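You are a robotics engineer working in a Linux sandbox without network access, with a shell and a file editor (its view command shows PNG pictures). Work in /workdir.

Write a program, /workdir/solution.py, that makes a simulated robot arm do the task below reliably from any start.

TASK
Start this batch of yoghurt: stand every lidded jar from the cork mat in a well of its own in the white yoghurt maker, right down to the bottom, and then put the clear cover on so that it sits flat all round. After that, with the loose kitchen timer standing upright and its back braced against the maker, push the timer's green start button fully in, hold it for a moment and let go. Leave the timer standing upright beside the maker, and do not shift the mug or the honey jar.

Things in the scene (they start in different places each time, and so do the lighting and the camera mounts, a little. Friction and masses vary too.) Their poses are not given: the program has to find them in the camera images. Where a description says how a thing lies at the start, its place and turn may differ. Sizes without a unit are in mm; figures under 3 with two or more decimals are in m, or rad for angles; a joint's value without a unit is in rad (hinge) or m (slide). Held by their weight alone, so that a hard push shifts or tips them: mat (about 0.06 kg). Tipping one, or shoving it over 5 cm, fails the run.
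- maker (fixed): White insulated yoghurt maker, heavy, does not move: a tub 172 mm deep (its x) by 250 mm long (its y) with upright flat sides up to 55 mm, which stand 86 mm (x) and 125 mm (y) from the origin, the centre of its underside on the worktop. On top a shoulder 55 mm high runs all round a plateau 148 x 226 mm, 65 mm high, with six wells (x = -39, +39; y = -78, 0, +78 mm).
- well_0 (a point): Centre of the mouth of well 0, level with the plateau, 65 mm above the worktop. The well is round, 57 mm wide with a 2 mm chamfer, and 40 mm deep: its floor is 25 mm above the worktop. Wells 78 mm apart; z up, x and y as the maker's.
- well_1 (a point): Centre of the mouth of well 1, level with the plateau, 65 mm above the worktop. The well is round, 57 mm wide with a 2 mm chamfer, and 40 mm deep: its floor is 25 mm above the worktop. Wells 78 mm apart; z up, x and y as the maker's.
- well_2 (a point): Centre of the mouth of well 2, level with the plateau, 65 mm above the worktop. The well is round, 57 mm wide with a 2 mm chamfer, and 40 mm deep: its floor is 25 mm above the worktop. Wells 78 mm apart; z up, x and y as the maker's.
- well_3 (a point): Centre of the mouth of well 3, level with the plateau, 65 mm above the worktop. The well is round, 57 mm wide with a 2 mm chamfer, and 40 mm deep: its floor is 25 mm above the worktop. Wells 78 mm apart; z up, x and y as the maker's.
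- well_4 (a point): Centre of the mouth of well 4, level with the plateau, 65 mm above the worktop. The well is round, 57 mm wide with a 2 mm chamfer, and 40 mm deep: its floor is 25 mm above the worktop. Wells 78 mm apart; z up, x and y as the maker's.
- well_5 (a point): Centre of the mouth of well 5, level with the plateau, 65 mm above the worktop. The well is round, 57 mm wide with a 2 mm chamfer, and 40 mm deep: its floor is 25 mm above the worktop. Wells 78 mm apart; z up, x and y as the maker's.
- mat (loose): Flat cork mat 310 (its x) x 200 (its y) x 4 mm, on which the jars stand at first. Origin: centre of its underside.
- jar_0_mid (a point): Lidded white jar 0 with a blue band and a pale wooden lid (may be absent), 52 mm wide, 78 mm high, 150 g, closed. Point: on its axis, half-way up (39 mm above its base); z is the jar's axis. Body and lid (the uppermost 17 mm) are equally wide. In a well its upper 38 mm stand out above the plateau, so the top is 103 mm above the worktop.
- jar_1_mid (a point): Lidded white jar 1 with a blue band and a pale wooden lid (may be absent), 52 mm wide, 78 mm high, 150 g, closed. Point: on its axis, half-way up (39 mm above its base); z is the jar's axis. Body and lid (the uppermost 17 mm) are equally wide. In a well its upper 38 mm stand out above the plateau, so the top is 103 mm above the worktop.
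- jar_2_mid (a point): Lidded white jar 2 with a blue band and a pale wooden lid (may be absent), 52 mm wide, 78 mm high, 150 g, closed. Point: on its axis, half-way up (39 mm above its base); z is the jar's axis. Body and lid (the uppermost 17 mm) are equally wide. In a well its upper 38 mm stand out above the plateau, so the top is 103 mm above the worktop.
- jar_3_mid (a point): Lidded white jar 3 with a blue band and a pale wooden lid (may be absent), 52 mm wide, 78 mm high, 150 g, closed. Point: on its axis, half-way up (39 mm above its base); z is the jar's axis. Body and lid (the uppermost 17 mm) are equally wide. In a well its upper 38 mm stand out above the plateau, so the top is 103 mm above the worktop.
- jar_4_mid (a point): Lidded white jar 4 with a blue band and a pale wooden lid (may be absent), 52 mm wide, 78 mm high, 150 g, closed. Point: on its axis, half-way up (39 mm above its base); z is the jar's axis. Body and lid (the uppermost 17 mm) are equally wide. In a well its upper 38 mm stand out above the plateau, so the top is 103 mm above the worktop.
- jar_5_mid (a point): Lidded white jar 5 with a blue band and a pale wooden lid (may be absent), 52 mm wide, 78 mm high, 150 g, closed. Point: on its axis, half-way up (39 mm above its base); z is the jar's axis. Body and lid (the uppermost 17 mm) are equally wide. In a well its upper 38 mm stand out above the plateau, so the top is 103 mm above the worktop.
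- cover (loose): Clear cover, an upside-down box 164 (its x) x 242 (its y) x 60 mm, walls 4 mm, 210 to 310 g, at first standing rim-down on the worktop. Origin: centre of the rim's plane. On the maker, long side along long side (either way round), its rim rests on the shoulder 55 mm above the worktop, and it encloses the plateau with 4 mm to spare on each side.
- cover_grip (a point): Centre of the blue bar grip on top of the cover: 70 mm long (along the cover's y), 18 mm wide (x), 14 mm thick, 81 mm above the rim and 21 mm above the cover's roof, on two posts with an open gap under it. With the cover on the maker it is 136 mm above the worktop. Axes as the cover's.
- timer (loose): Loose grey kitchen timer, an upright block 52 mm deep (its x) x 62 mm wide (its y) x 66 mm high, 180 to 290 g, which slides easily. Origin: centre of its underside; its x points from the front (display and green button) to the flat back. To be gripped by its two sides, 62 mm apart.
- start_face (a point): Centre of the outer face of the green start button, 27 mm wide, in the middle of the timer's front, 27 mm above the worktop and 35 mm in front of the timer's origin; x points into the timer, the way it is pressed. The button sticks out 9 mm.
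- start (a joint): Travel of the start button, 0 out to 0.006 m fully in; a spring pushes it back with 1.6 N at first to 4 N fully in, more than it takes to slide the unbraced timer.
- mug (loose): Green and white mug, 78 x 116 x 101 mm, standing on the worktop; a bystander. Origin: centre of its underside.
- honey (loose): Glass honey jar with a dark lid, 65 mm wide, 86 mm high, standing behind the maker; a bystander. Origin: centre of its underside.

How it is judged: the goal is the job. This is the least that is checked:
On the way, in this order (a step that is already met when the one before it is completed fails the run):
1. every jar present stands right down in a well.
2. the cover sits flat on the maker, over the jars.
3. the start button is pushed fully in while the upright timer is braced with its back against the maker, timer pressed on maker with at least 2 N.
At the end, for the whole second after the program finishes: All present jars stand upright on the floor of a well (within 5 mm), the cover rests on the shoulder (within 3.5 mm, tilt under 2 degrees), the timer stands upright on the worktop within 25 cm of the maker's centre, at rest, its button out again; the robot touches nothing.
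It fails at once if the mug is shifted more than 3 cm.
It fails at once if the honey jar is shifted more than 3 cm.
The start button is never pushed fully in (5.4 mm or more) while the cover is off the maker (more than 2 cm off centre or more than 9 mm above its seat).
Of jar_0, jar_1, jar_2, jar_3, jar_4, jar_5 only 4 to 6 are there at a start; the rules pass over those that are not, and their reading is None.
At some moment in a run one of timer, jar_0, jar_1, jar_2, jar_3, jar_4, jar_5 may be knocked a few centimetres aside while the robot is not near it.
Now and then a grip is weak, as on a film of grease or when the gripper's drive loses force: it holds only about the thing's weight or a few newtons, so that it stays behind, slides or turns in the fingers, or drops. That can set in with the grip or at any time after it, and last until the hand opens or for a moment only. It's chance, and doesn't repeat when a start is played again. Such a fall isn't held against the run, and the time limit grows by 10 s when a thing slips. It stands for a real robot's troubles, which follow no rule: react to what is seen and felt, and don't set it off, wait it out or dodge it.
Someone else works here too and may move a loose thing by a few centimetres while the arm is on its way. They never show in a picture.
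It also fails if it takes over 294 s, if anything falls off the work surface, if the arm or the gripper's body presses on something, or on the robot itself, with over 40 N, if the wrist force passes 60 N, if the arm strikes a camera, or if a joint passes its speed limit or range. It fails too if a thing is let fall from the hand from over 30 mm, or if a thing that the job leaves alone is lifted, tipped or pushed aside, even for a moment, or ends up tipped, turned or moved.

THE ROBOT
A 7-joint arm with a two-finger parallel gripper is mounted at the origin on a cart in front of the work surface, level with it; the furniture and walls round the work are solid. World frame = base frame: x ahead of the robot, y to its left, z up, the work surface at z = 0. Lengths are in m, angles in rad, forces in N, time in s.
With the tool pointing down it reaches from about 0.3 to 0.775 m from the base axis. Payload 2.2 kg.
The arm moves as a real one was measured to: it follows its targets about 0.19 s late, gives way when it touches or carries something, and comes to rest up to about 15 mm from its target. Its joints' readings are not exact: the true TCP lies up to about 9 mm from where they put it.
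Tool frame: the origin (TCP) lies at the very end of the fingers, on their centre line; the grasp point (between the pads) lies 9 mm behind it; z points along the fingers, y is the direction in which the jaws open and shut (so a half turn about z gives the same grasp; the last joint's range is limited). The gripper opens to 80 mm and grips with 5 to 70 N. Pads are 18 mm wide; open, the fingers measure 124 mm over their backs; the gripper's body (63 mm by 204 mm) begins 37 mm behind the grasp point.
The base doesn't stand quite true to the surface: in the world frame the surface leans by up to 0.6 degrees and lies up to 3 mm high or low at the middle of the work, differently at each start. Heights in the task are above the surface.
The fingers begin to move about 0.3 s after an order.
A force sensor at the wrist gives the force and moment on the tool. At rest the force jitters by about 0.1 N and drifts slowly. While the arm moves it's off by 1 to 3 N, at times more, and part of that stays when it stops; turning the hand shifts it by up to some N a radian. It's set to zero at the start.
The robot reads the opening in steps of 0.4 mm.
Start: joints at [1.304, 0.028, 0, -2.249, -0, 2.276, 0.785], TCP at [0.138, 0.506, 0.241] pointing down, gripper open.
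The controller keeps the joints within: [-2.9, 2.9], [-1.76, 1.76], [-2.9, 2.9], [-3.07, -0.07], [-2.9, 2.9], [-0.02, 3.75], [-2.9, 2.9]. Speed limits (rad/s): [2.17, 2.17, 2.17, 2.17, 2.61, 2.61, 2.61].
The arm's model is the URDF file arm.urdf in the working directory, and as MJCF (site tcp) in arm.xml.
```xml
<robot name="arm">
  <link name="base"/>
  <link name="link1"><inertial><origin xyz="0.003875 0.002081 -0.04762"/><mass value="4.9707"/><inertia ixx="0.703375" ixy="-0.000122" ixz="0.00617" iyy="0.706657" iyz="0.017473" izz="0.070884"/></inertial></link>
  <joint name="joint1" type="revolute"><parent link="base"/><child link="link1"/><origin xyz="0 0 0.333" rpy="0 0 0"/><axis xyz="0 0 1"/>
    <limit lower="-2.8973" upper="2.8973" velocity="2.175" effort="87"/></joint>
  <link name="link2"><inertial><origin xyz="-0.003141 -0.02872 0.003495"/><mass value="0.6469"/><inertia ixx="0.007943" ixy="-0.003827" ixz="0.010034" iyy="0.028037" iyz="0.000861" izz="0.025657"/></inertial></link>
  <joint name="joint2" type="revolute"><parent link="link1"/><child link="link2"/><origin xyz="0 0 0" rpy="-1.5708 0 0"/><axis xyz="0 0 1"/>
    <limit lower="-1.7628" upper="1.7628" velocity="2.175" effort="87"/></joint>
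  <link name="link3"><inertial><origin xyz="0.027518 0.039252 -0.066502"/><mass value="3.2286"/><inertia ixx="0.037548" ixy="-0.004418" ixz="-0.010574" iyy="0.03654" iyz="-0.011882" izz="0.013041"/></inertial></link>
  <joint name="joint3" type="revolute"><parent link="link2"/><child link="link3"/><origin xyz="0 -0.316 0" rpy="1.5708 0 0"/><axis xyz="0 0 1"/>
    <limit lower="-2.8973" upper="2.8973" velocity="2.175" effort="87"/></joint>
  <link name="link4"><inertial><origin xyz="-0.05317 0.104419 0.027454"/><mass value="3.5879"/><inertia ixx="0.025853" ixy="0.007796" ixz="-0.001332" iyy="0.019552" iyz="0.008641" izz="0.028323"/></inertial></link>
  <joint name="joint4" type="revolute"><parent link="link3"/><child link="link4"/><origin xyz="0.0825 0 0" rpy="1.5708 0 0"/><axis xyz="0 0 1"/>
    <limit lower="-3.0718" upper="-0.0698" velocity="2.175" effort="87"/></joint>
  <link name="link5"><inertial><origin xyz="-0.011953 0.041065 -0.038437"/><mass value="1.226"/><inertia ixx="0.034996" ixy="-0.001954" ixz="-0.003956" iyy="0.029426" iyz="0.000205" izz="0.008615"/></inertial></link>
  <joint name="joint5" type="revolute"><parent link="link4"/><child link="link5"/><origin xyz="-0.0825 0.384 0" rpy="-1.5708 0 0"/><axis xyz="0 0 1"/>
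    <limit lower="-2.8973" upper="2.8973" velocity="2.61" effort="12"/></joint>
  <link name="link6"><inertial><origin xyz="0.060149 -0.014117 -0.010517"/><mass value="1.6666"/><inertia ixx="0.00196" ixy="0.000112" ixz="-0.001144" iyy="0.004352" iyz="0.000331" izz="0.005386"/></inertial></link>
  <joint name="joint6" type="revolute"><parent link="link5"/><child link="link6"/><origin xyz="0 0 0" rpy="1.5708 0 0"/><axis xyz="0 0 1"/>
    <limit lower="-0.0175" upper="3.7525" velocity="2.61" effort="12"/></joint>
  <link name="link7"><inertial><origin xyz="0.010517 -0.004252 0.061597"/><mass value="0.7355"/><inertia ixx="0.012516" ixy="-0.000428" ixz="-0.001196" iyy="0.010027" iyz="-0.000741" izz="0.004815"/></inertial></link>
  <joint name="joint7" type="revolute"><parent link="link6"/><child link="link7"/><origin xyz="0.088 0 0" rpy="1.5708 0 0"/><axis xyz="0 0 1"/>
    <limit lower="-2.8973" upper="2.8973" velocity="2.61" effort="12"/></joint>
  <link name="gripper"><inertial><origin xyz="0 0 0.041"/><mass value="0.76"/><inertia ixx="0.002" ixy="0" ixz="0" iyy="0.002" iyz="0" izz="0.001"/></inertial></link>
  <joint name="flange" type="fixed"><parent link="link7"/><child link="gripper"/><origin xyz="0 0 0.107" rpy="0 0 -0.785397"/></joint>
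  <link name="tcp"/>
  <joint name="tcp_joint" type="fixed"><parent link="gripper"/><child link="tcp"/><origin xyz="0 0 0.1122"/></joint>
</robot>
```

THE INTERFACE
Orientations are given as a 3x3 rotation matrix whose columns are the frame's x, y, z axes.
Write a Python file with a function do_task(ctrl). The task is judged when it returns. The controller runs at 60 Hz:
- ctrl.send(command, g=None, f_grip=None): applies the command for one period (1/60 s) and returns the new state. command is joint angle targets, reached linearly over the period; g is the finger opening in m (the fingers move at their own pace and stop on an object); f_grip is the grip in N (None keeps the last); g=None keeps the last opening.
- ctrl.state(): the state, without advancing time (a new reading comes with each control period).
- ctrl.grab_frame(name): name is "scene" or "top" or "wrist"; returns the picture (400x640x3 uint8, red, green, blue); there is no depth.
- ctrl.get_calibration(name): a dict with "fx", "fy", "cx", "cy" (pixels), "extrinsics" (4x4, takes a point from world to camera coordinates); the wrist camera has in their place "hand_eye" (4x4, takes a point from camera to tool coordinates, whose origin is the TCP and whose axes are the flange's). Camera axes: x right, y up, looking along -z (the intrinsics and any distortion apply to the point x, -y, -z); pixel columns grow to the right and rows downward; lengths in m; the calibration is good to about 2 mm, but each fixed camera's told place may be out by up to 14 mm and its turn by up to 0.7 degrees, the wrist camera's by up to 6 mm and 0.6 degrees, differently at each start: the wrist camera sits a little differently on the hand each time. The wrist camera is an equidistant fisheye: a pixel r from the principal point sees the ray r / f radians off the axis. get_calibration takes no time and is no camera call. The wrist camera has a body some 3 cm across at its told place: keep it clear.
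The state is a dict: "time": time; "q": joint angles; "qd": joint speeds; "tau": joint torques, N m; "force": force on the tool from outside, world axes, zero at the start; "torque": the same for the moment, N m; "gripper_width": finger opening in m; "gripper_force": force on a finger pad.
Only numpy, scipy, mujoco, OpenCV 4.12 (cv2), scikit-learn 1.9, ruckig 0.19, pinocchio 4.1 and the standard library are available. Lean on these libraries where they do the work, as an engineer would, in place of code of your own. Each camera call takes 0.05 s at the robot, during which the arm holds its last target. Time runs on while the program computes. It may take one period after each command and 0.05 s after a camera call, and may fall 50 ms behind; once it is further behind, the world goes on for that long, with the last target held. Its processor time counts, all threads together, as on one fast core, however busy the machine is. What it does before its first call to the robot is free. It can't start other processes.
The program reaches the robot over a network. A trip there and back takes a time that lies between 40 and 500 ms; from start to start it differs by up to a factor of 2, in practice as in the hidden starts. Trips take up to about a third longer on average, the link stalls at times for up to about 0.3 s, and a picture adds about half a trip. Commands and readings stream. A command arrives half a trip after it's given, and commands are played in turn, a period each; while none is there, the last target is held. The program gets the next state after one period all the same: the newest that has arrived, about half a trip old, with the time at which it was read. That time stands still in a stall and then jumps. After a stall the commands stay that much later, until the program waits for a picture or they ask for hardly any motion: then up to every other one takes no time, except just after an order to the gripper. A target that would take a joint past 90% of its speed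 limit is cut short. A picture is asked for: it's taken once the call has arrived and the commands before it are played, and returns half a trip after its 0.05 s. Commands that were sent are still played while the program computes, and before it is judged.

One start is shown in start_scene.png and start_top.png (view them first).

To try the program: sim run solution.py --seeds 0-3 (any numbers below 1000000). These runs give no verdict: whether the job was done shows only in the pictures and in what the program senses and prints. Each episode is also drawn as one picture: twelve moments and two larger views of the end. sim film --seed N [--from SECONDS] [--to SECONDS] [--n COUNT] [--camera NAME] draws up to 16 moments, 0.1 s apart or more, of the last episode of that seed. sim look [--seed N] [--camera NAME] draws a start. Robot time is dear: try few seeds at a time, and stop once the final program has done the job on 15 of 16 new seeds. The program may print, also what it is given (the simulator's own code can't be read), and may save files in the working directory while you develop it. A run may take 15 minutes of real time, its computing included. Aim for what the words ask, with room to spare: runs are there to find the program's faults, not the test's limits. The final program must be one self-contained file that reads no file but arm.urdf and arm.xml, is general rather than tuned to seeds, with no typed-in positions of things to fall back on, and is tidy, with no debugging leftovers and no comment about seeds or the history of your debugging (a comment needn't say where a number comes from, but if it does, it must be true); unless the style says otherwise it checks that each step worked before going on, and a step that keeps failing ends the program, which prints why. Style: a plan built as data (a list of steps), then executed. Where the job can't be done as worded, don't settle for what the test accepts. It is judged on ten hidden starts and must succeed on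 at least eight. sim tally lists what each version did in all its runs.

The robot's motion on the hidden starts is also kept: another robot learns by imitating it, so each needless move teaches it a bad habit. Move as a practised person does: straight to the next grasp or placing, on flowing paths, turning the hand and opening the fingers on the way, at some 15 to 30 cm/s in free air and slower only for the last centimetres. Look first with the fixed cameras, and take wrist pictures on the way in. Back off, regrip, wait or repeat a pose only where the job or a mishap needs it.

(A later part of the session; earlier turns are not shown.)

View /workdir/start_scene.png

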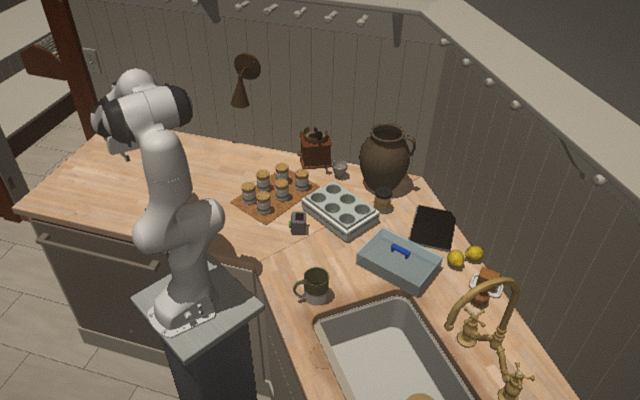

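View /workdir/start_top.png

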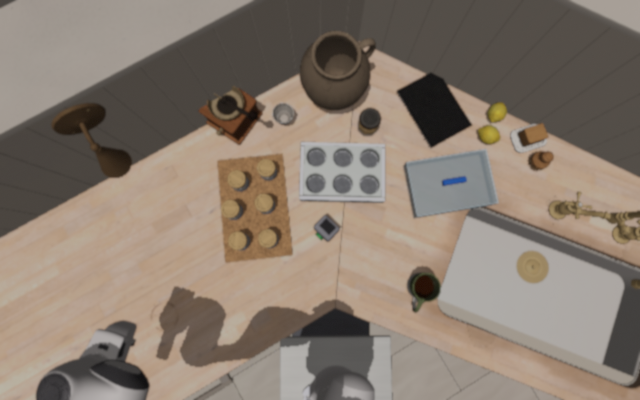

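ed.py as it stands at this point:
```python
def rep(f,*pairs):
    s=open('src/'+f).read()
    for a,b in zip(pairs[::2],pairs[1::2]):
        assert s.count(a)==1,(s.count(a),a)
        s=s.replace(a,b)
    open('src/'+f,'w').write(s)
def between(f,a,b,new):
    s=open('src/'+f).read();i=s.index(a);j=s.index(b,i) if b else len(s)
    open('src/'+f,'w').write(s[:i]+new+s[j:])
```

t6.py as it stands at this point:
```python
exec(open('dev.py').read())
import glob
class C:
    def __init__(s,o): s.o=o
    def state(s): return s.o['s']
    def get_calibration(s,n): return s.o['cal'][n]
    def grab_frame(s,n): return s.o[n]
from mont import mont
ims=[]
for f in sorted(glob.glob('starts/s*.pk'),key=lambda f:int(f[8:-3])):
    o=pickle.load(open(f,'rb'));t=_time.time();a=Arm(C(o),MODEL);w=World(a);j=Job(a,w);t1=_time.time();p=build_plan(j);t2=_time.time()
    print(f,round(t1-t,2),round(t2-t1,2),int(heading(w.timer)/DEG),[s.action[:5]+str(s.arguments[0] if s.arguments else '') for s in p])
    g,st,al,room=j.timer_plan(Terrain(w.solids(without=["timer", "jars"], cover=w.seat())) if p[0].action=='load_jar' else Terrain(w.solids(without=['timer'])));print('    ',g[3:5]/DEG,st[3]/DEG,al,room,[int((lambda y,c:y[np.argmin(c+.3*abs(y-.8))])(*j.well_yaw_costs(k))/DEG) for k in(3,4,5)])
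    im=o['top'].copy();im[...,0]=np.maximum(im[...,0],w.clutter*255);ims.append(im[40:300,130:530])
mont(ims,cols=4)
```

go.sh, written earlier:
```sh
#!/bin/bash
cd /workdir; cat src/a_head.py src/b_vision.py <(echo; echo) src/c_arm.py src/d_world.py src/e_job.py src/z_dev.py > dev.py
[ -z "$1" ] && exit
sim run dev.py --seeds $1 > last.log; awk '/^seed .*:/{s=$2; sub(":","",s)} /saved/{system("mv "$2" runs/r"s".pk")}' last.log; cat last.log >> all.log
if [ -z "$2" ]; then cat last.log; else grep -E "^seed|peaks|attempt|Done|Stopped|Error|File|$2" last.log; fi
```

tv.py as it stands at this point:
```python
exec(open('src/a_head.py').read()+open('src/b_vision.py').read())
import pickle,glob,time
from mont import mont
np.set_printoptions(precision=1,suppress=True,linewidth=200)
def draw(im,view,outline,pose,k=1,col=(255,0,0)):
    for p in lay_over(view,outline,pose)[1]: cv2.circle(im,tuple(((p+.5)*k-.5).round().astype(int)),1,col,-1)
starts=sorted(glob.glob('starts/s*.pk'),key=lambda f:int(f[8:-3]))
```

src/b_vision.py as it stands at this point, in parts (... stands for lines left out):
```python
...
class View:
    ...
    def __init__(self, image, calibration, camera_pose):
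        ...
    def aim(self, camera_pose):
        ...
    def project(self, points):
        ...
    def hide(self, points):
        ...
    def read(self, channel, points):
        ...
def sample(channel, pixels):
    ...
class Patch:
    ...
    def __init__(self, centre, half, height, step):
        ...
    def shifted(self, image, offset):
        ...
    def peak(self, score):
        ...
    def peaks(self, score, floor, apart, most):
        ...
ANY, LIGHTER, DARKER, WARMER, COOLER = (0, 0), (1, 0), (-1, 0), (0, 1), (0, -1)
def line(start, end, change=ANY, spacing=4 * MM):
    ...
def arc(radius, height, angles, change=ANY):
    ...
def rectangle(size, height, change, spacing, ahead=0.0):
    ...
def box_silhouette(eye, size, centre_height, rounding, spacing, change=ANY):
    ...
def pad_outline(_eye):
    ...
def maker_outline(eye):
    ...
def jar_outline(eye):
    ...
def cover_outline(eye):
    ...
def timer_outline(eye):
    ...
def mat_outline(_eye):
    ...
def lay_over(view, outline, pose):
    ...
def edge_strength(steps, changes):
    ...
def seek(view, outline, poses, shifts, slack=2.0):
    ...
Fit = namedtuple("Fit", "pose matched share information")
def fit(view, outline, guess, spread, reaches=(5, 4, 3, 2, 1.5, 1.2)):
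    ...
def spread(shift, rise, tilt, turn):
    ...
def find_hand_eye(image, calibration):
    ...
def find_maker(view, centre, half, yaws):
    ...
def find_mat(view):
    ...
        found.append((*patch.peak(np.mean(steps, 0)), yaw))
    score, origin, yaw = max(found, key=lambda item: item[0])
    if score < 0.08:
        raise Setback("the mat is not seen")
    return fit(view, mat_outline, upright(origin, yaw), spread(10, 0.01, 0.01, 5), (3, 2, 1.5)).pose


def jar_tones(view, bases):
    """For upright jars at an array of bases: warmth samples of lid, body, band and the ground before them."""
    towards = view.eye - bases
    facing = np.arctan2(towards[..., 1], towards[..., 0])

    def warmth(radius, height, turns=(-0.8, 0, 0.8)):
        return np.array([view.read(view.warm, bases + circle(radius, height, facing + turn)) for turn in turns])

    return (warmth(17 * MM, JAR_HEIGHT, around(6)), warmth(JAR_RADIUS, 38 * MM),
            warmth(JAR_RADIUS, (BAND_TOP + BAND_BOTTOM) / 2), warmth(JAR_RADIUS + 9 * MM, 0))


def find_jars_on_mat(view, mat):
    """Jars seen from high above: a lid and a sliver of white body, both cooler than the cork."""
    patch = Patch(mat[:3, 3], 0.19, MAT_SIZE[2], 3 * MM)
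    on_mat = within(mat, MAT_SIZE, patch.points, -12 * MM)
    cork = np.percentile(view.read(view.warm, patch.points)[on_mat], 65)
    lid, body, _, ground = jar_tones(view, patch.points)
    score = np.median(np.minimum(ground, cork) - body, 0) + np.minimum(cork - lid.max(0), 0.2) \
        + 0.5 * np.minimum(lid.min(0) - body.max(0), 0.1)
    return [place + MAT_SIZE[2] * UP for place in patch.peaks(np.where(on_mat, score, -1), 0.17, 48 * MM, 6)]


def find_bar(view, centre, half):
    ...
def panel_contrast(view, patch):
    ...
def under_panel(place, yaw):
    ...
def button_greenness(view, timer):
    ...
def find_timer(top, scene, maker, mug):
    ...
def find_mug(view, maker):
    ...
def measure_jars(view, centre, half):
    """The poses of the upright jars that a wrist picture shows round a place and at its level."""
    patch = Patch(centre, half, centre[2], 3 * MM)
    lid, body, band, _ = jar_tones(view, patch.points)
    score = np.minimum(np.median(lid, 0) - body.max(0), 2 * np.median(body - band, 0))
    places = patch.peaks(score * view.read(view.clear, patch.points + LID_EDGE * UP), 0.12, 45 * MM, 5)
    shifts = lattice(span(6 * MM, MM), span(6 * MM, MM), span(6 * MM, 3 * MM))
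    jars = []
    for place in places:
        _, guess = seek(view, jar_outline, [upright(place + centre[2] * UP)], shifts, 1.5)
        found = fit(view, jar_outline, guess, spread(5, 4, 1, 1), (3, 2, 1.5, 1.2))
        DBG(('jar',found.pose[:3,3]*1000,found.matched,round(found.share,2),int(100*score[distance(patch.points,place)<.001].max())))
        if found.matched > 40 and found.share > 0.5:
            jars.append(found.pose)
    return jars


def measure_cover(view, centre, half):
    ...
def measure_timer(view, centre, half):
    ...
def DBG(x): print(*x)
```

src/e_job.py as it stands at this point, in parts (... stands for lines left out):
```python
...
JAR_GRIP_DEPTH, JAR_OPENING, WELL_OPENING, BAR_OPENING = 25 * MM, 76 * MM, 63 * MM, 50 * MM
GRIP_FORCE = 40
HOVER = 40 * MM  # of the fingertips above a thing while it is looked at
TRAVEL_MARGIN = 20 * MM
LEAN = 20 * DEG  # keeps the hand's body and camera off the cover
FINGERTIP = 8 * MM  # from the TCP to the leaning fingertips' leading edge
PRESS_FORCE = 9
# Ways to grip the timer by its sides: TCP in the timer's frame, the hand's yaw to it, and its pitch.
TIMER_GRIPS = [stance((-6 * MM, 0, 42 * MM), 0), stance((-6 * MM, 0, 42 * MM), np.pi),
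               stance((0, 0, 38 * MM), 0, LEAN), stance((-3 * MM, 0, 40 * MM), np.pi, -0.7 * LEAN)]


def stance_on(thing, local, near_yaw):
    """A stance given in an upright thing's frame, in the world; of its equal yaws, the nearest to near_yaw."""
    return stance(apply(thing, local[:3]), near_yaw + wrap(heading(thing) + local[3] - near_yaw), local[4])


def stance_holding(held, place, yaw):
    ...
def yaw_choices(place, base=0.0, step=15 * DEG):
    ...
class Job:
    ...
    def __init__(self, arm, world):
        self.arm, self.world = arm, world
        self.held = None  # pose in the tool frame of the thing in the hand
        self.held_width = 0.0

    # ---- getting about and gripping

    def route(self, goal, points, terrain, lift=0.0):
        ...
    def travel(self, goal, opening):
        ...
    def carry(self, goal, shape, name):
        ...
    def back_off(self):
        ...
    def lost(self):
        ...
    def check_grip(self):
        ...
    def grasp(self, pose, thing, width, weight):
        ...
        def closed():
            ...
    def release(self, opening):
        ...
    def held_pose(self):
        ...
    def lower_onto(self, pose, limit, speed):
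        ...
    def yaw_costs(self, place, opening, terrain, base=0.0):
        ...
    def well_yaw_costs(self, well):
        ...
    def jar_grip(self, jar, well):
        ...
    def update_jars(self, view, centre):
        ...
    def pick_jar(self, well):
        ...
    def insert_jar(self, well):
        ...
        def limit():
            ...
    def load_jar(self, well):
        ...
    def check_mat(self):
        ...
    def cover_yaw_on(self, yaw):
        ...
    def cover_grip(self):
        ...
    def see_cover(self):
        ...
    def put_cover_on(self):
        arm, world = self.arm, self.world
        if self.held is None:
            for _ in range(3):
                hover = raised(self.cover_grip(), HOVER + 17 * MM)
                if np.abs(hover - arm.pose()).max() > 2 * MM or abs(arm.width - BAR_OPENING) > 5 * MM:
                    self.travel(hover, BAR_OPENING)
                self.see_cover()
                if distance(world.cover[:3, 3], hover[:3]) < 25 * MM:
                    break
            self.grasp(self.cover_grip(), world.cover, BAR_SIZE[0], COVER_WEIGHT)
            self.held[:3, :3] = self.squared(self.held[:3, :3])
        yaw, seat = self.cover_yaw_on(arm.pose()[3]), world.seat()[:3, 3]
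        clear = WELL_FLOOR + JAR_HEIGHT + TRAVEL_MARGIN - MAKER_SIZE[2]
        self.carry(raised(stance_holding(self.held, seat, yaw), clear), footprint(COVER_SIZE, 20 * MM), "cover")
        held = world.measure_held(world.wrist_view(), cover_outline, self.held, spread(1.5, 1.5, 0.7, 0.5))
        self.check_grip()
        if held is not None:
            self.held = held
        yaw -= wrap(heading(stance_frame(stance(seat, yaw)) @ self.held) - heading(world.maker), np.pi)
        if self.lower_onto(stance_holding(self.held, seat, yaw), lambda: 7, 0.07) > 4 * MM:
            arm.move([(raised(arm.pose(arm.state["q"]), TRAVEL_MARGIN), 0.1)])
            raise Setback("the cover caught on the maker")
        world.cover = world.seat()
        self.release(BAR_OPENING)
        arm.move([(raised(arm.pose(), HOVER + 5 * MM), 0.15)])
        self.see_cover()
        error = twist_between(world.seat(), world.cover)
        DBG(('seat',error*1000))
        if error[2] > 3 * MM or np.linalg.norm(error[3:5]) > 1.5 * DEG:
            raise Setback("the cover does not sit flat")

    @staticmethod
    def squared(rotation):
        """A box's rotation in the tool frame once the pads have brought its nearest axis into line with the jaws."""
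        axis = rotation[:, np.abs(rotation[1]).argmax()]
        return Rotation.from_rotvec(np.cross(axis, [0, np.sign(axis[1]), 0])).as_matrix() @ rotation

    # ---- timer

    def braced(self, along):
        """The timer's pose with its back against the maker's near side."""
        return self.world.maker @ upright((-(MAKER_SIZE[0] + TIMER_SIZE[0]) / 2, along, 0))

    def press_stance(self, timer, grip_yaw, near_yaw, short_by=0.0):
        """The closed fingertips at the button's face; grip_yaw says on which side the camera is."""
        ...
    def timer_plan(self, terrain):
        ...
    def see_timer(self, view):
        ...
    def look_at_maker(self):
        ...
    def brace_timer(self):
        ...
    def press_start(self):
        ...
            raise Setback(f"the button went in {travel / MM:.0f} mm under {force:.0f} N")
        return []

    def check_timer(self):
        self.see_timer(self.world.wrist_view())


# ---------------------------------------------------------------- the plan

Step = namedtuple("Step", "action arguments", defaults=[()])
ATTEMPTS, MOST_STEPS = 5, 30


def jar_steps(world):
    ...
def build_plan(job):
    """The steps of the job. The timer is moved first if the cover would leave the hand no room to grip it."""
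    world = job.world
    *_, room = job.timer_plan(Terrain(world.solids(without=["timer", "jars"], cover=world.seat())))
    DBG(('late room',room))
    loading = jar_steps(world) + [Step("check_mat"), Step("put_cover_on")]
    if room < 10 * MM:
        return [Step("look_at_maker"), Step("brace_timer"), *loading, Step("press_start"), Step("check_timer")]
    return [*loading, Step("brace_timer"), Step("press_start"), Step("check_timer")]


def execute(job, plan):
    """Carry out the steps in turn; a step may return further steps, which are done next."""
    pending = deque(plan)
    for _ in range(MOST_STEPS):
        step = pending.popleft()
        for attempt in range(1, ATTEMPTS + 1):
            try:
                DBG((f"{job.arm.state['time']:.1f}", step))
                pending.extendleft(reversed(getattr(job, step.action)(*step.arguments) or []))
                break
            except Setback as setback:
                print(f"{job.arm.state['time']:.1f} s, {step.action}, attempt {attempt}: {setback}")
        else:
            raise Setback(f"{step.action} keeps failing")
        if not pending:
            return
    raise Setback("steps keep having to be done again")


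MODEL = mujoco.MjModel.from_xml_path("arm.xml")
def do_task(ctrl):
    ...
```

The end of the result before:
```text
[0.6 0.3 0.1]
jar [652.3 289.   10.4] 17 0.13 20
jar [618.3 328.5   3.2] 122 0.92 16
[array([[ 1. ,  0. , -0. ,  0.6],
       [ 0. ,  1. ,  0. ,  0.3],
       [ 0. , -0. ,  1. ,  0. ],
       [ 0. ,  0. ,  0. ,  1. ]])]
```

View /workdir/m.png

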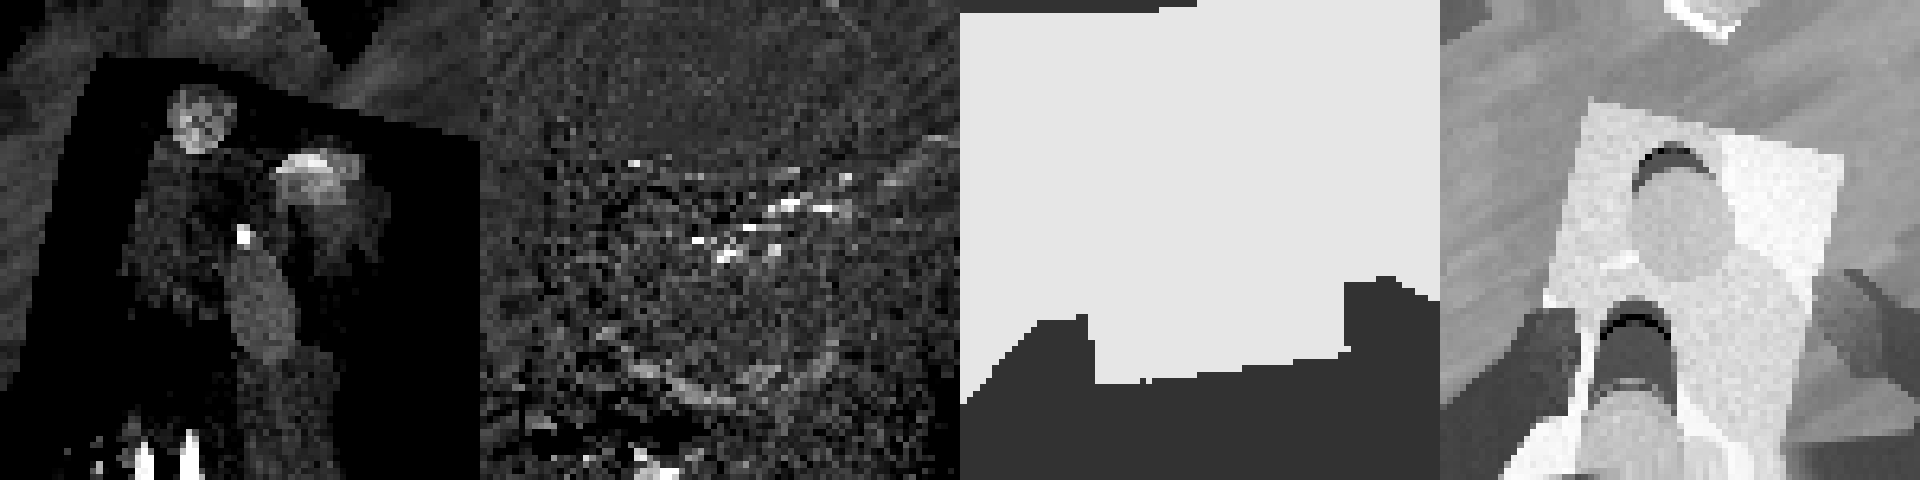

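```bash
cd /workdir; python - <<'E'
from ed import *
between('b_vision.py',"def jar_tones","def find_jars_on_mat",'''def jar_tones(view, bases, channel, radius, height, turns=(-0.8, 0, 0.8)):
    """For upright jars at an array of bases: samples at a radius and height, turned from the side facing the camera."""
    towards = view.eye - bases
    facing = np.arctan2(towards[..., 1], towards[..., 0])
    return np.array([view.read(channel, bases + circle(radius, height, facing + turn)) for turn in turns])


''')
rep('b_vision.py',"    lid, body, _, ground = jar_tones(view, patch.points)\n",'''    warmth = partial(jar_tones, view, patch.points, view.warm)
    lid, body, ground = warmth(17 * MM, JAR_HEIGHT, around(6)), warmth(JAR_RADIUS, 38 * MM), warmth(35 * MM, 0)
''','''    lid, body, band, _ = jar_tones(view, patch.points)
    score = np.minimum(np.median(lid, 0) - body.max(0), 2 * np.median(body - band, 0))
    places = patch.peaks(score * view.read(view.clear, patch.points + LID_EDGE * UP), 0.12, 45 * MM, 5)
''','''    tones = partial(jar_tones, view, patch.points)
    lid = np.median(tones(view.warm, 17 * MM, JAR_HEIGHT, around(6)), 0)
    body = tones(view.warm, JAR_RADIUS, 46 * MM, (-0.6, 0, 0.6)).max(0)
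    band = np.median(tones(cv2.erode(view.warm, np.ones((7, 7))), JAR_RADIUS, BAND_BOTTOM + 3 * MM), 0)
    in_sight = view.read(view.clear, patch.points + LID_EDGE * UP) * (distance(patch.points, view.eye) > 35 * MM)
    places = patch.peaks(np.minimum(lid - body, body - band) * in_sight, 0.1, 45 * MM, 6)
''',"    shifts = lattice(span(6 * MM, MM), span(6 * MM, MM), span(6 * MM, 3 * MM))\n    jars","    shifts = lattice(span(7.5 * MM, 1.5 * MM), span(7.5 * MM, 1.5 * MM), span(6 * MM, 3 * MM))\n    jars","jar_outline, [upright(place + centre[2] * UP)], shifts, 1.5)","jar_outline, [upright(place + centre[2] * UP)], shifts)",
"        if found.matched > 40 and found.share > 0.5:","        if found.matched > 50 and found.share > 0.6:")

rep('e_job.py','''# Ways to grip the timer by its sides: TCP in the timer's frame, the hand's yaw to it, and its pitch.
TIMER_GRIPS = [stance((-6 * MM, 0, 42 * MM), 0), stance((-6 * MM, 0, 42 * MM), np.pi),
               stance((0, 0, 38 * MM), 0, LEAN), stance((-3 * MM, 0, 40 * MM), np.pi, -0.7 * LEAN)]
''','''# Ways to grip the timer, in its own frame: by its sides, with the camera over its back or its front; and, only
# to lift it out of a corner where those do not fit, across its top, well above the button.
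SIDE_GRIPS = [stance((x * MM, 0, z * MM), side, lean * np.cos(side)) for side in (0, np.pi)
              for x, z, lean in ((-6, 42, 0), (-10, 48, 0), (8, 48, 0), (0, 38, LEAN), (-3, 42, 0.7 * LEAN))]
TOP_GRIPS = [stance((0, y * MM, 49 * MM), side * np.pi / 2) for side in (-1, 1) for y in (0, -12, 12)]
TimerMove = namedtuple("TimerMove", "grip room target braces")
''')
between('e_job.py',"    def braced(self","# ---------------------------------------------------------------- the plan",'''    def before_maker(self, along, gap=0.0):
        """The timer's pose with its back to the maker's near side."""
        return self.world.maker @ upright((-(MAKER_SIZE[0] + TIMER_SIZE[0]) / 2 - gap, along, 0))

    def timer_misfit(self):
        """The timer's gap to the maker's near side, its place along it, and its turn from square."""
        local = np.linalg.inv(self.before_maker(0)) @ self.world.timer
        return -local[0, 3], local[1, 3], heading(local)

    def press_stance(self, timer, side, near_yaw, short_by=0.0):
        """The closed fingertips at the button's face; side is the hand's yaw to the timer, none or a half turn."""
        local = stance(BUTTON - [FINGERTIP + short_by, 0, 3 * MM], side, LEAN * np.cos(side))
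        return stance_on(timer, local, near_yaw)

    def timer_move(self, solids):
        """The roomiest way, with least turning, to brace the timer or, failing that, to bring it into the open."""
        arm, world, terrain = self.arm, self.world, Terrain(solids)
        hand, now, here = world.hand_points(FULLY_OPEN), arm.pose()[3], self.timer_misfit()[1]

        def room_at(pose):
            return terrain.room(apply(stance_frame(pose), hand))

        options = []
        for grips, braces, gap in ((SIDE_GRIPS, True, 0), (TOP_GRIPS, False, 85 * MM)):
            for grip, along in product(grips, span(60 * MM, 30 * MM)):
                target = self.before_maker(along, gap)
                end = stance_on(target, grip, np.pi / 4)
                start = stance_on(world.timer, grip, end[3])
                after = [end, self.press_stance(target, grip[3], end[3], 15 * MM)] if braces else [end]
                on_mat = within(world.mat, MAT_SIZE, apply(target, footprint(TIMER_SIZE, 20 * MM)), 15 * MM).any()
                room, room_after = room_at(start), min(map(room_at, after))
                cost = 2 * crowding(room) + crowding(room_after + 5 * MM) + 10 * on_mat + 8 * (not braces) \\
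                    + 5 * abs(along - here) + 0.5 * (abs(start[3] - now) + abs(end[3] - start[3])) \\
                    + 0.3 * abs(grip[4]) + 20 * abs(grip[2] - 40 * MM)
                options.append((cost, TimerMove(start, room, target, braces), [raised(start, HOVER), start, end]))
        for _, move, poses in sorted(options, key=lambda option: option[0]):
            if arm.can_reach(poses):
                return move
        raise Setback("the timer is out of reach")

    def see_timer(self, view):
        timer = measure_timer(view, self.world.timer[:3, 3] * [1, 1, 0], 0.1)
        if timer is None:
            raise Setback("the timer is not seen")
        self.world.timer = timer

    def see_round_timer(self, view):
        """The timer, and the cover if it is still on the worktop and in the picture: either may have been moved."""
        self.see_timer(view)
        if not self.covered and view.read(view.clear, apply(self.world.cover, [[BAR_HEIGHT * UP]])).all():
            cover = measure_cover(view, self.world.cover[:3, 3], 0.1)
            self.world.cover = self.world.cover if cover is None else cover

    def look_at_maker(self):
        """On the way to the timer, measure it and the maker from above."""
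        world = self.world
        yaw = self.timer_move(world.solids(without=["timer"])).grip[3]
        middle = (world.maker[:3, 3] + world.timer[:3, 3]) / 2
        self.travel(stance(apply(upright(middle, yaw), (-25 * MM, 0, 0.2)), yaw), FULLY_OPEN)
        view = world.wrist_view()
        world.measure_maker(view)
        if not world.maker_measured:
            raise Setback("the wells are not seen")
        self.see_round_timer(view)

    def pick_timer(self):
        """Grip the timer; False if it is better left until the cover is out of the way."""
        world, hover = self.world, None
        for _ in range(4):
            move = self.timer_move(world.solids(without=["timer"]))
            DBG(('timer move',move.grip*1000,move.room,move.braces))
            if not self.covered and (move.room < 5 * MM or not move.braces):
                return False
            if hover is not None and distance(move.grip[:3], hover[:3]) < 25 * MM \\
                    and np.abs(move.grip - hover)[3:].max() < 20 * DEG:
                break
            hover = raised(move.grip, TIMER_SIZE[2] + HOVER - move.grip[2])
            self.travel(hover, FULLY_OPEN)
            self.see_round_timer(world.wrist_view())
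        if move.room < 0:
            raise Setback("there is no room for the hand at the timer")
        self.grasp(move.grip, world.timer, TIMER_SIZE[1 if move.braces else 0], TIMER_WEIGHT)
        self.held[:3, :3] = self.squared(self.held[:3, :3])
        self.move = move
        return True

    def brace_timer(self):
        arm, world = self.arm, self.world
        if self.held is None and not self.pick_timer():
            return []
        target, braces = self.move.target, self.move.braces
        yaw = arm.pose()[3] + wrap(heading(target) - heading(self.held_pose()))

        def holding(gap, height):
            return stance_holding(self.held, apply(target, (-gap, 0, height)), yaw)

        self.carry(holding(25 * MM * braces, 12 * MM), footprint(TIMER_SIZE, 10 * MM), "timer")
        held = world.measure_held(world.wrist_view(), timer_outline, self.held, spread(2, 2, 1, 0.5))
        self.check_grip()
        if held is not None:
            self.held = held
        if braces:
            arm.touch([(holding(6 * MM, 3 * MM), 0.06), (holding(-10 * MM, 3 * MM), 0.025)], target[:3, 0], lambda: 3)
        down = arm.pose(arm.state["q"])
        if not arm.touch([(raised(down, -25 * MM), 0.025)], -UP, lambda: 4):
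            raise Setback("the timer did not touch the worktop")
        world.timer = self.held_pose()
        DBG(('timer down',twist_between(target,world.timer)*1000,arm.force))
        self.release(FULLY_OPEN)
        return [] if braces else [Step("brace_timer")]

    def push_timer(self, side, limit):
        """Push on the button, towards the maker, up to a force; returns the stances along the push."""
        arm, world = self.arm, self.world
        gap, _, _ = self.timer_misfit()
        square = world.maker.copy()
        square[:3, 3] = apply(world.timer, BUTTON) - world.maker[:3, :3] @ BUTTON
        short_by = partial(self.press_stance, square, side, arm.pose()[3])
        if not arm.hold(1.2, lambda: arm.width < 3 * MM):
            raise Setback("the fingers do not close")
        arm.touch([(short_by(9 * MM), 0.08), (short_by(-gap - 35 * MM), 0.025)], square[:3, 0], lambda: limit)
        return short_by

    def press_start(self):
        arm, world = self.arm, self.world
        gap, along, turn = self.timer_misfit()
        if gap > 50 * MM or abs(turn) > 30 * DEG or abs(along) > (MAKER_SIZE[1] - TIMER_SIZE[1]) / 2:
            return [Step("brace_timer"), Step("press_start")]
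        now = arm.pose()
        side = np.pi * (np.cos(now[3] - heading(world.maker)) < 0)
        ready = raised(self.press_stance(self.before_maker(along, gap), side, now[3], 17 * MM), 20 * MM)
        if distance(now[:3], world.timer[:3, 3]) < 20 * MM and now[2] < TIMER_SIZE[2]:
            arm.move([(ready, 0.1)], arm.bump(10), (0.0, GRIP_FORCE), 0.3)
        else:
            # A timer left alone since it was braced may have been moved: look before coming down beside it.
            self.travel(raised(ready, 40 * MM), 0.0)
        self.see_timer(world.wrist_view())
        if np.abs(np.subtract(self.timer_misfit(), (gap, along, turn)) / (8 * MM, 15 * MM, 8 * DEG)).max() > 1:
            return [Step("press_start")]
        gap, along, turn = self.timer_misfit()
        DBG(('press gap',gap*1000,turn/DEG))
        if gap > 8 * MM or abs(turn) > 8 * DEG:
            self.push_timer(side, 5)
            world.timer = self.before_maker(along)
            self.travel_back(17 * MM)
            return [Step("press_start")]
        unloaded, inward = arm.force, world.maker[:3, 0]
        short_by = self.push_timer(side, PRESS_FORCE)
        arm.hold(0.8)
        force = (unloaded - arm.force) @ inward
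        travel = (arm.tool()[:3, 3] - short_by(-gap)[:3]) @ inward
        DBG(('press',force,travel*1000,(arm.pose(arm.state['q'])-short_by(0))*1000))
        arm.move([(short_by(15 * MM), 0.08), (raised(short_by(20 * MM), 60 * MM), 0.2)])
        if force < PRESS_FORCE - 3 or abs(travel - BUTTON_TRAVEL) > 4 * MM:
            raise Setback(f"the button went in {travel / MM:.0f} mm under {force:.0f} N")
        return []

    def travel_back(self, length):
        pose = self.arm.pose(self.arm.state["q"])
        pose[:3] += 20 * MM * UP - (length + BUTTON_TRAVEL) * self.world.maker[:3, 0]
        self.arm.move([(pose, 0.1)])

    def check_timer(self):
        self.see_timer(self.world.wrist_view())


''')
between('e_job.py',"    *_, room = job","def execute",'''    late = job.timer_move(world.solids(without=["timer", "jars"], cover=world.seat()))
    early = job.timer_move(world.solids(without=["timer"]))
    DBG(('late/early',late.room,late.braces,early.room,early.braces))
    loading = [*jar_steps(world), Step("check_mat"), Step("put_cover_on")]
    starting = [Step("press_start"), Step("check_timer")]
    if (late.room < 10 * MM or not late.braces) and early.room >= 5 * MM and early.braces:
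        return [Step("look_at_maker"), Step("brace_timer"), *loading, *starting]
    return [*loading, Step("brace_timer"), *starting]


''')
rep('e_job.py','''            raise Setback("the cover does not sit flat")
''','''            raise Setback("the cover does not sit flat")
        self.covered = True
''',"        self.held_width = 0.0\n","        self.held_width = 0.0\n        self.covered = False\n        self.move = None  # the move that the held timer is on\n")
E
./go.sh; sed -i '/g,st,al,room/d' t6.py; python t6.py; ./go.sh 14,23,32,7
```

```text
late/early 0.015 True 0.015 True
starts/s0.pk 0.32 0.07 0 ['load_3', 'load_4', 'load_5', 'load_0', 'load_1', 'load_2', 'check', 'put_c', 'brace', 'press', 'check']
late/early 0.0075 False 0.015 True
starts/s3.pk 0.25 0.08 -75 ['look_', 'brace', 'load_5', 'load_0', 'load_1', 'load_2', 'check', 'put_c', 'press', 'check']
late/early -0.005 True 0.015 True
starts/s4.pk 0.25 0.07 45 ['look_', 'brace', 'load_3', 'load_4', 'load_5', 'load_0', 'load_1', 'load_2', 'check', 'put_c', 'press', 'check']
late/early 0.015 True 0.015 True
starts/s7.pk 0.27 0.07 119 ['load_4', 'load_5', 'load_0', 'load_1', 'load_2', 'check', 'put_c', 'brace', 'press', 'check']
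late/early -0.005 True 0.015 True
starts/s10.pk 0.27 0.07 29 ['look_', 'brace', 'load_4', 'load_5', 'load_0', 'load_1', 'load_2', 'check', 'put_c', 'press', 'check']
late/early 0.0075 True 0.015 True
starts/s12.pk 0.27 0.08 -105 ['look_', 'brace', 'load_4', 'load_5', 'load_0', 'load_1', 'load_2', 'check', 'put_c', 'press', 'check']
late/early 0.015 True 0.015 True
starts/s14.pk 0.25 0.07 -90 ['load_5', 'load_0', 'load_1', 'load_2', 'check', 'put_c', 'brace', 'press', 'check']
late/early 0.0025 True 0.015 True
starts/s18.pk 0.3 0.08 75 ['look_', 'brace', 'load_5', 'load_0', 'load_1', 'load_2', 'check', 'put_c', 'press', 'check']
late/early 0.015 True 0.015 True
starts/s20.pk 0.35 0.09 14 ['load_5', 'load_0', 'load_1', 'load_2', 'check', 'put_c', 'brace', 'press', 'check']
late/early 0.015 True 0.01 True
starts/s23.pk 0.31 0.07 14 ['load_3', 'load_4', 'load_5', 'load_0', 'load_1', 'load_2', 'check', 'put_c', 'brace', 'press', 'check']
late/early 0.015 True 0.015 True
starts/s24.pk 0.44 0.12 14 ['load_5', 'load_0', 'load_1', 'load_2', 'check', 'put_c', 'brace', 'press', 'check']
late/early -0.005 True 0.015 True
starts/s25.pk 0.44 0.13 45 ['look_', 'brace', 'load_5', 'load_0', 'load_1', 'load_2', 'check', 'put_c', 'press', 'check']
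late/early 0.015 True 0.01 True
starts/s27.pk 0.38 0.09 90 ['load_4', 'load_5', 'load_0', 'load_1', 'load_2', 'check', 'put_c', 'brace', 'press', 'check']
late/early 0.015 True 0.015 True
starts/s30.pk 0.3 0.07 -15 ['load_5', 'load_0', 'load_1', 'load_2', 'check', 'put_c', 'brace', 'press', 'check']
late/early 0.015 False 0.015 False
starts/s32.pk 0.24 0.08 105 ['load_4', 'load_5', 'load_0', 'load_1', 'load_2', 'check', 'put_c', 'brace', 'press', 'check']
late/early 0.005 True 0.015 True
starts/s33.pk 0.36 0.1 75 ['look_', 'brace', 'load_4', 'load_5', 'load_0', 'load_1', 'load_2', 'check', 'put_c', 'press', 'check']
seed 14: stopped at 3.28 s: the program stopped with an error, or used up its computing time (3.28 s, 0.3 s of it while the program computed)
  peaks (forces smoothed over 0.04 s; joint_speed as a share of its limit): {'wrist_N': 2.12, 'joint_speed': 0.28}
  printed:
    Traceback (most recent call last):
      File "/workdir/dev.py", line 1432, in do_task
        try: _do(r)
             ~~~^^^
      File "/workdir/dev.py", line 1408, in do_task
        execute(job, build_plan(job))
        ~~~~~~~^^^^^^^^^^^^^^^^^^^^^^
      File "/workdir/dev.py", line 1390, in execute
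        pending.extendleft(reversed(getattr(job, step.action)(*step.arguments) or []))
                                    ~~~~~~~~~~~~~~~~~~~~~~~~~^^^^^^^^^^^^^^^^^
      File "/workdir/dev.py", line 1113, in load_jar
        self.pick_jar(well)
        ~~~~~~~~~~~~~^^^^^^
      File "/workdir/dev.py", line 1073, in pick_jar
        jar = min(self.update_jars(world.wrist_view(), expected), key=partial(distance, expected), default=None)
                  ~~~~~~~~~~~~~~~~^^^^^^^^^^^^^^^^^^^^^^^^^^^^^^
      File "/workdir/dev.py", line 1057, in update_jars
        seen = [pose[:3, 3] for pose in measure_jars(view, centre, 0.11)]
                                        ~~~~~~~~~~~~^^^^^^^^^^^^^^^^^^^^
      File "/workdir/dev.py", line 471, in measure_jars
        DBG(('jar',found.pose[:3,3]*1000,found.matched,round(found.share,2),int(100*score[distance(patch.points,place)<.001].max())))
                                                                                    ^^^^^
    NameError: name 'score' is not defined
    late/early 0.015 True 0.015 True
    0.4 Step(action='load_jar', arguments=(5,))
    saved runs/69405685.pk
seed 23: stopped at 3.63 s: the program stopped with an error, or used up its computing time (3.63 s, 0.33 s of it while the program computed)
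  peaks (forces smoothed over 0.04 s; joint_speed as a share of its limit): {'wrist_N': 2.09, 'joint_speed': 0.31}
  printed:
    Traceback (most recent call last):
      File "/workdir/dev.py", line 1432, in do_task
        try: _do(r)
             ~~~^^^
      File "/workdir/dev.py", line 1408, in do_task
        execute(job, build_plan(job))
        ~~~~~~~^^^^^^^^^^^^^^^^^^^^^^
      File "/workdir/dev.py", line 1390, in execute
        pending.extendleft(reversed(getattr(job, step.action)(*step.arguments) or []))
                                    ~~~~~~~~~~~~~~~~~~~~~~~~~^^^^^^^^^^^^^^^^^
      File "/workdir/dev.py", line 1113, in load_jar
        self.pick_jar(well)
        ~~~~~~~~~~~~~^^^^^^
      File "/workdir/dev.py", line 1073, in pick_jar
        jar = min(self.update_jars(world.wrist_view(), expected), key=partial(distance, expected), default=None)
                  ~~~~~~~~~~~~~~~~^^^^^^^^^^^^^^^^^^^^^^^^^^^^^^
      File "/workdir/dev.py", line 1057, in update_jars
        seen = [pose[:3, 3] for pose in measure_jars(view, centre, 0.11)]
                                        ~~~~~~~~~~~~^^^^^^^^^^^^^^^^^^^^
      File "/workdir/dev.py", line 471, in measure_jars
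        DBG(('jar',found.pose[:3,3]*1000,found.matched,round(found.share,2),int(100*score[distance(patch.points,place)<.001].max())))
                                                                                    ^^^^^
    NameError: name 'score' is not defined
    late/early 0.015 True 0.01 True
    0.5 Step(action='load_jar', arguments=(3,))
    saved runs/75077967.pk
seed 32: stopped at 2.77 s: the program stopped with an error, or used up its computing time (2.77 s, 0.31 s of it while the program computed)
  peaks (forces smoothed over 0.04 s; joint_speed as a share of its limit): {'wrist_N': 1.97, 'joint_speed': 0.25}
  printed:
    Traceback (most recent call last):
      File "/workdir/dev.py", line 1432, in do_task
        try: _do(r)
             ~~~^^^
      File "/workdir/dev.py", line 1408, in do_task
        execute(job, build_plan(job))
        ~~~~~~~^^^^^^^^^^^^^^^^^^^^^^
      File "/workdir/dev.py", line 1390, in execute
        pending.extendleft(reversed(getattr(job, step.action)(*step.arguments) or []))
                                    ~~~~~~~~~~~~~~~~~~~~~~~~~^^^^^^^^^^^^^^^^^
      File "/workdir/dev.py", line 1113, in load_jar
        self.pick_jar(well)
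        ~~~~~~~~~~~~~^^^^^^
      File "/workdir/dev.py", line 1073, in pick_jar
        jar = min(self.update_jars(world.wrist_view(), expected), key=partial(distance, expected), default=None)
                  ~~~~~~~~~~~~~~~~^^^^^^^^^^^^^^^^^^^^^^^^^^^^^^
      File "/workdir/dev.py", line 1057, in update_jars
        seen = [pose[:3, 3] for pose in measure_jars(view, centre, 0.11)]
                                        ~~~~~~~~~~~~^^^^^^^^^^^^^^^^^^^^
      File "/workdir/dev.py", line 471, in measure_jars
        DBG(('jar',found.pose[:3,3]*1000,found.matched,round(found.share,2),int(100*score[distance(patch.points,place)<.001].max())))
                                                                                    ^^^^^
    NameError: name 'score' is not defined
    late/early 0.015 False 0.015 False
    0.3 Step(action='load_jar', arguments=(4,))
    saved runs/79418499.pk
seed 7: stopped at 2.95 s: the program stopped with an error, or used up its computing time (2.95 s, 0.35 s of it while the program computed)
  peaks (forces smoothed over 0.04 s; joint_speed as a share of its limit): {'wrist_N': 2.13, 'joint_speed': 0.26}
  printed:
    Traceback (most recent call last):
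      File "/workdir/dev.py", line 1432, in do_task
        try: _do(r)
             ~~~^^^
      File "/workdir/dev.py", line 1408, in do_task
        execute(job, build_plan(job))
        ~~~~~~~^^^^^^^^^^^^^^^^^^^^^^
      File "/workdir/dev.py", line 1390, in execute
        pending.extendleft(reversed(getattr(job, step.action)(*step.arguments) or []))
                                    ~~~~~~~~~~~~~~~~~~~~~~~~~^^^^^^^^^^^^^^^^^
      File "/workdir/dev.py", line 1113, in load_jar
        self.pick_jar(well)
        ~~~~~~~~~~~~~^^^^^^
      File "/workdir/dev.py", line 1073, in pick_jar
        jar = min(self.update_jars(world.wrist_view(), expected), key=partial(distance, expected), default=None)
                  ~~~~~~~~~~~~~~~~^^^^^^^^^^^^^^^^^^^^^^^^^^^^^^
      File "/workdir/dev.py", line 1057, in update_jars
        seen = [pose[:3, 3] for pose in measure_jars(view, centre, 0.11)]
                                        ~~~~~~~~~~~~^^^^^^^^^^^^^^^^^^^^
      File "/workdir/dev.py", line 471, in measure_jars
        DBG(('jar',found.pose[:3,3]*1000,found.matched,round(found.share,2),int(100*score[distance(patch.points,place)<.001].max())))
                                                                                    ^^^^^
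    NameError: name 'score' is not defined
    late/early 0.015 True 0.015 True
    0.5 Step(action='load_jar', arguments=(4,))
    saved runs/70988417.pk
seed 7 drawn, picture: /workdir/pics/film_43_7.png
seed 14 drawn, picture: /workdir/pics/film_43_14.png
seed 23 drawn, picture: /workdir/pics/film_43_23.png
seed 32 drawn, picture: /workdir/pics/film_43_32.png
4 run
```

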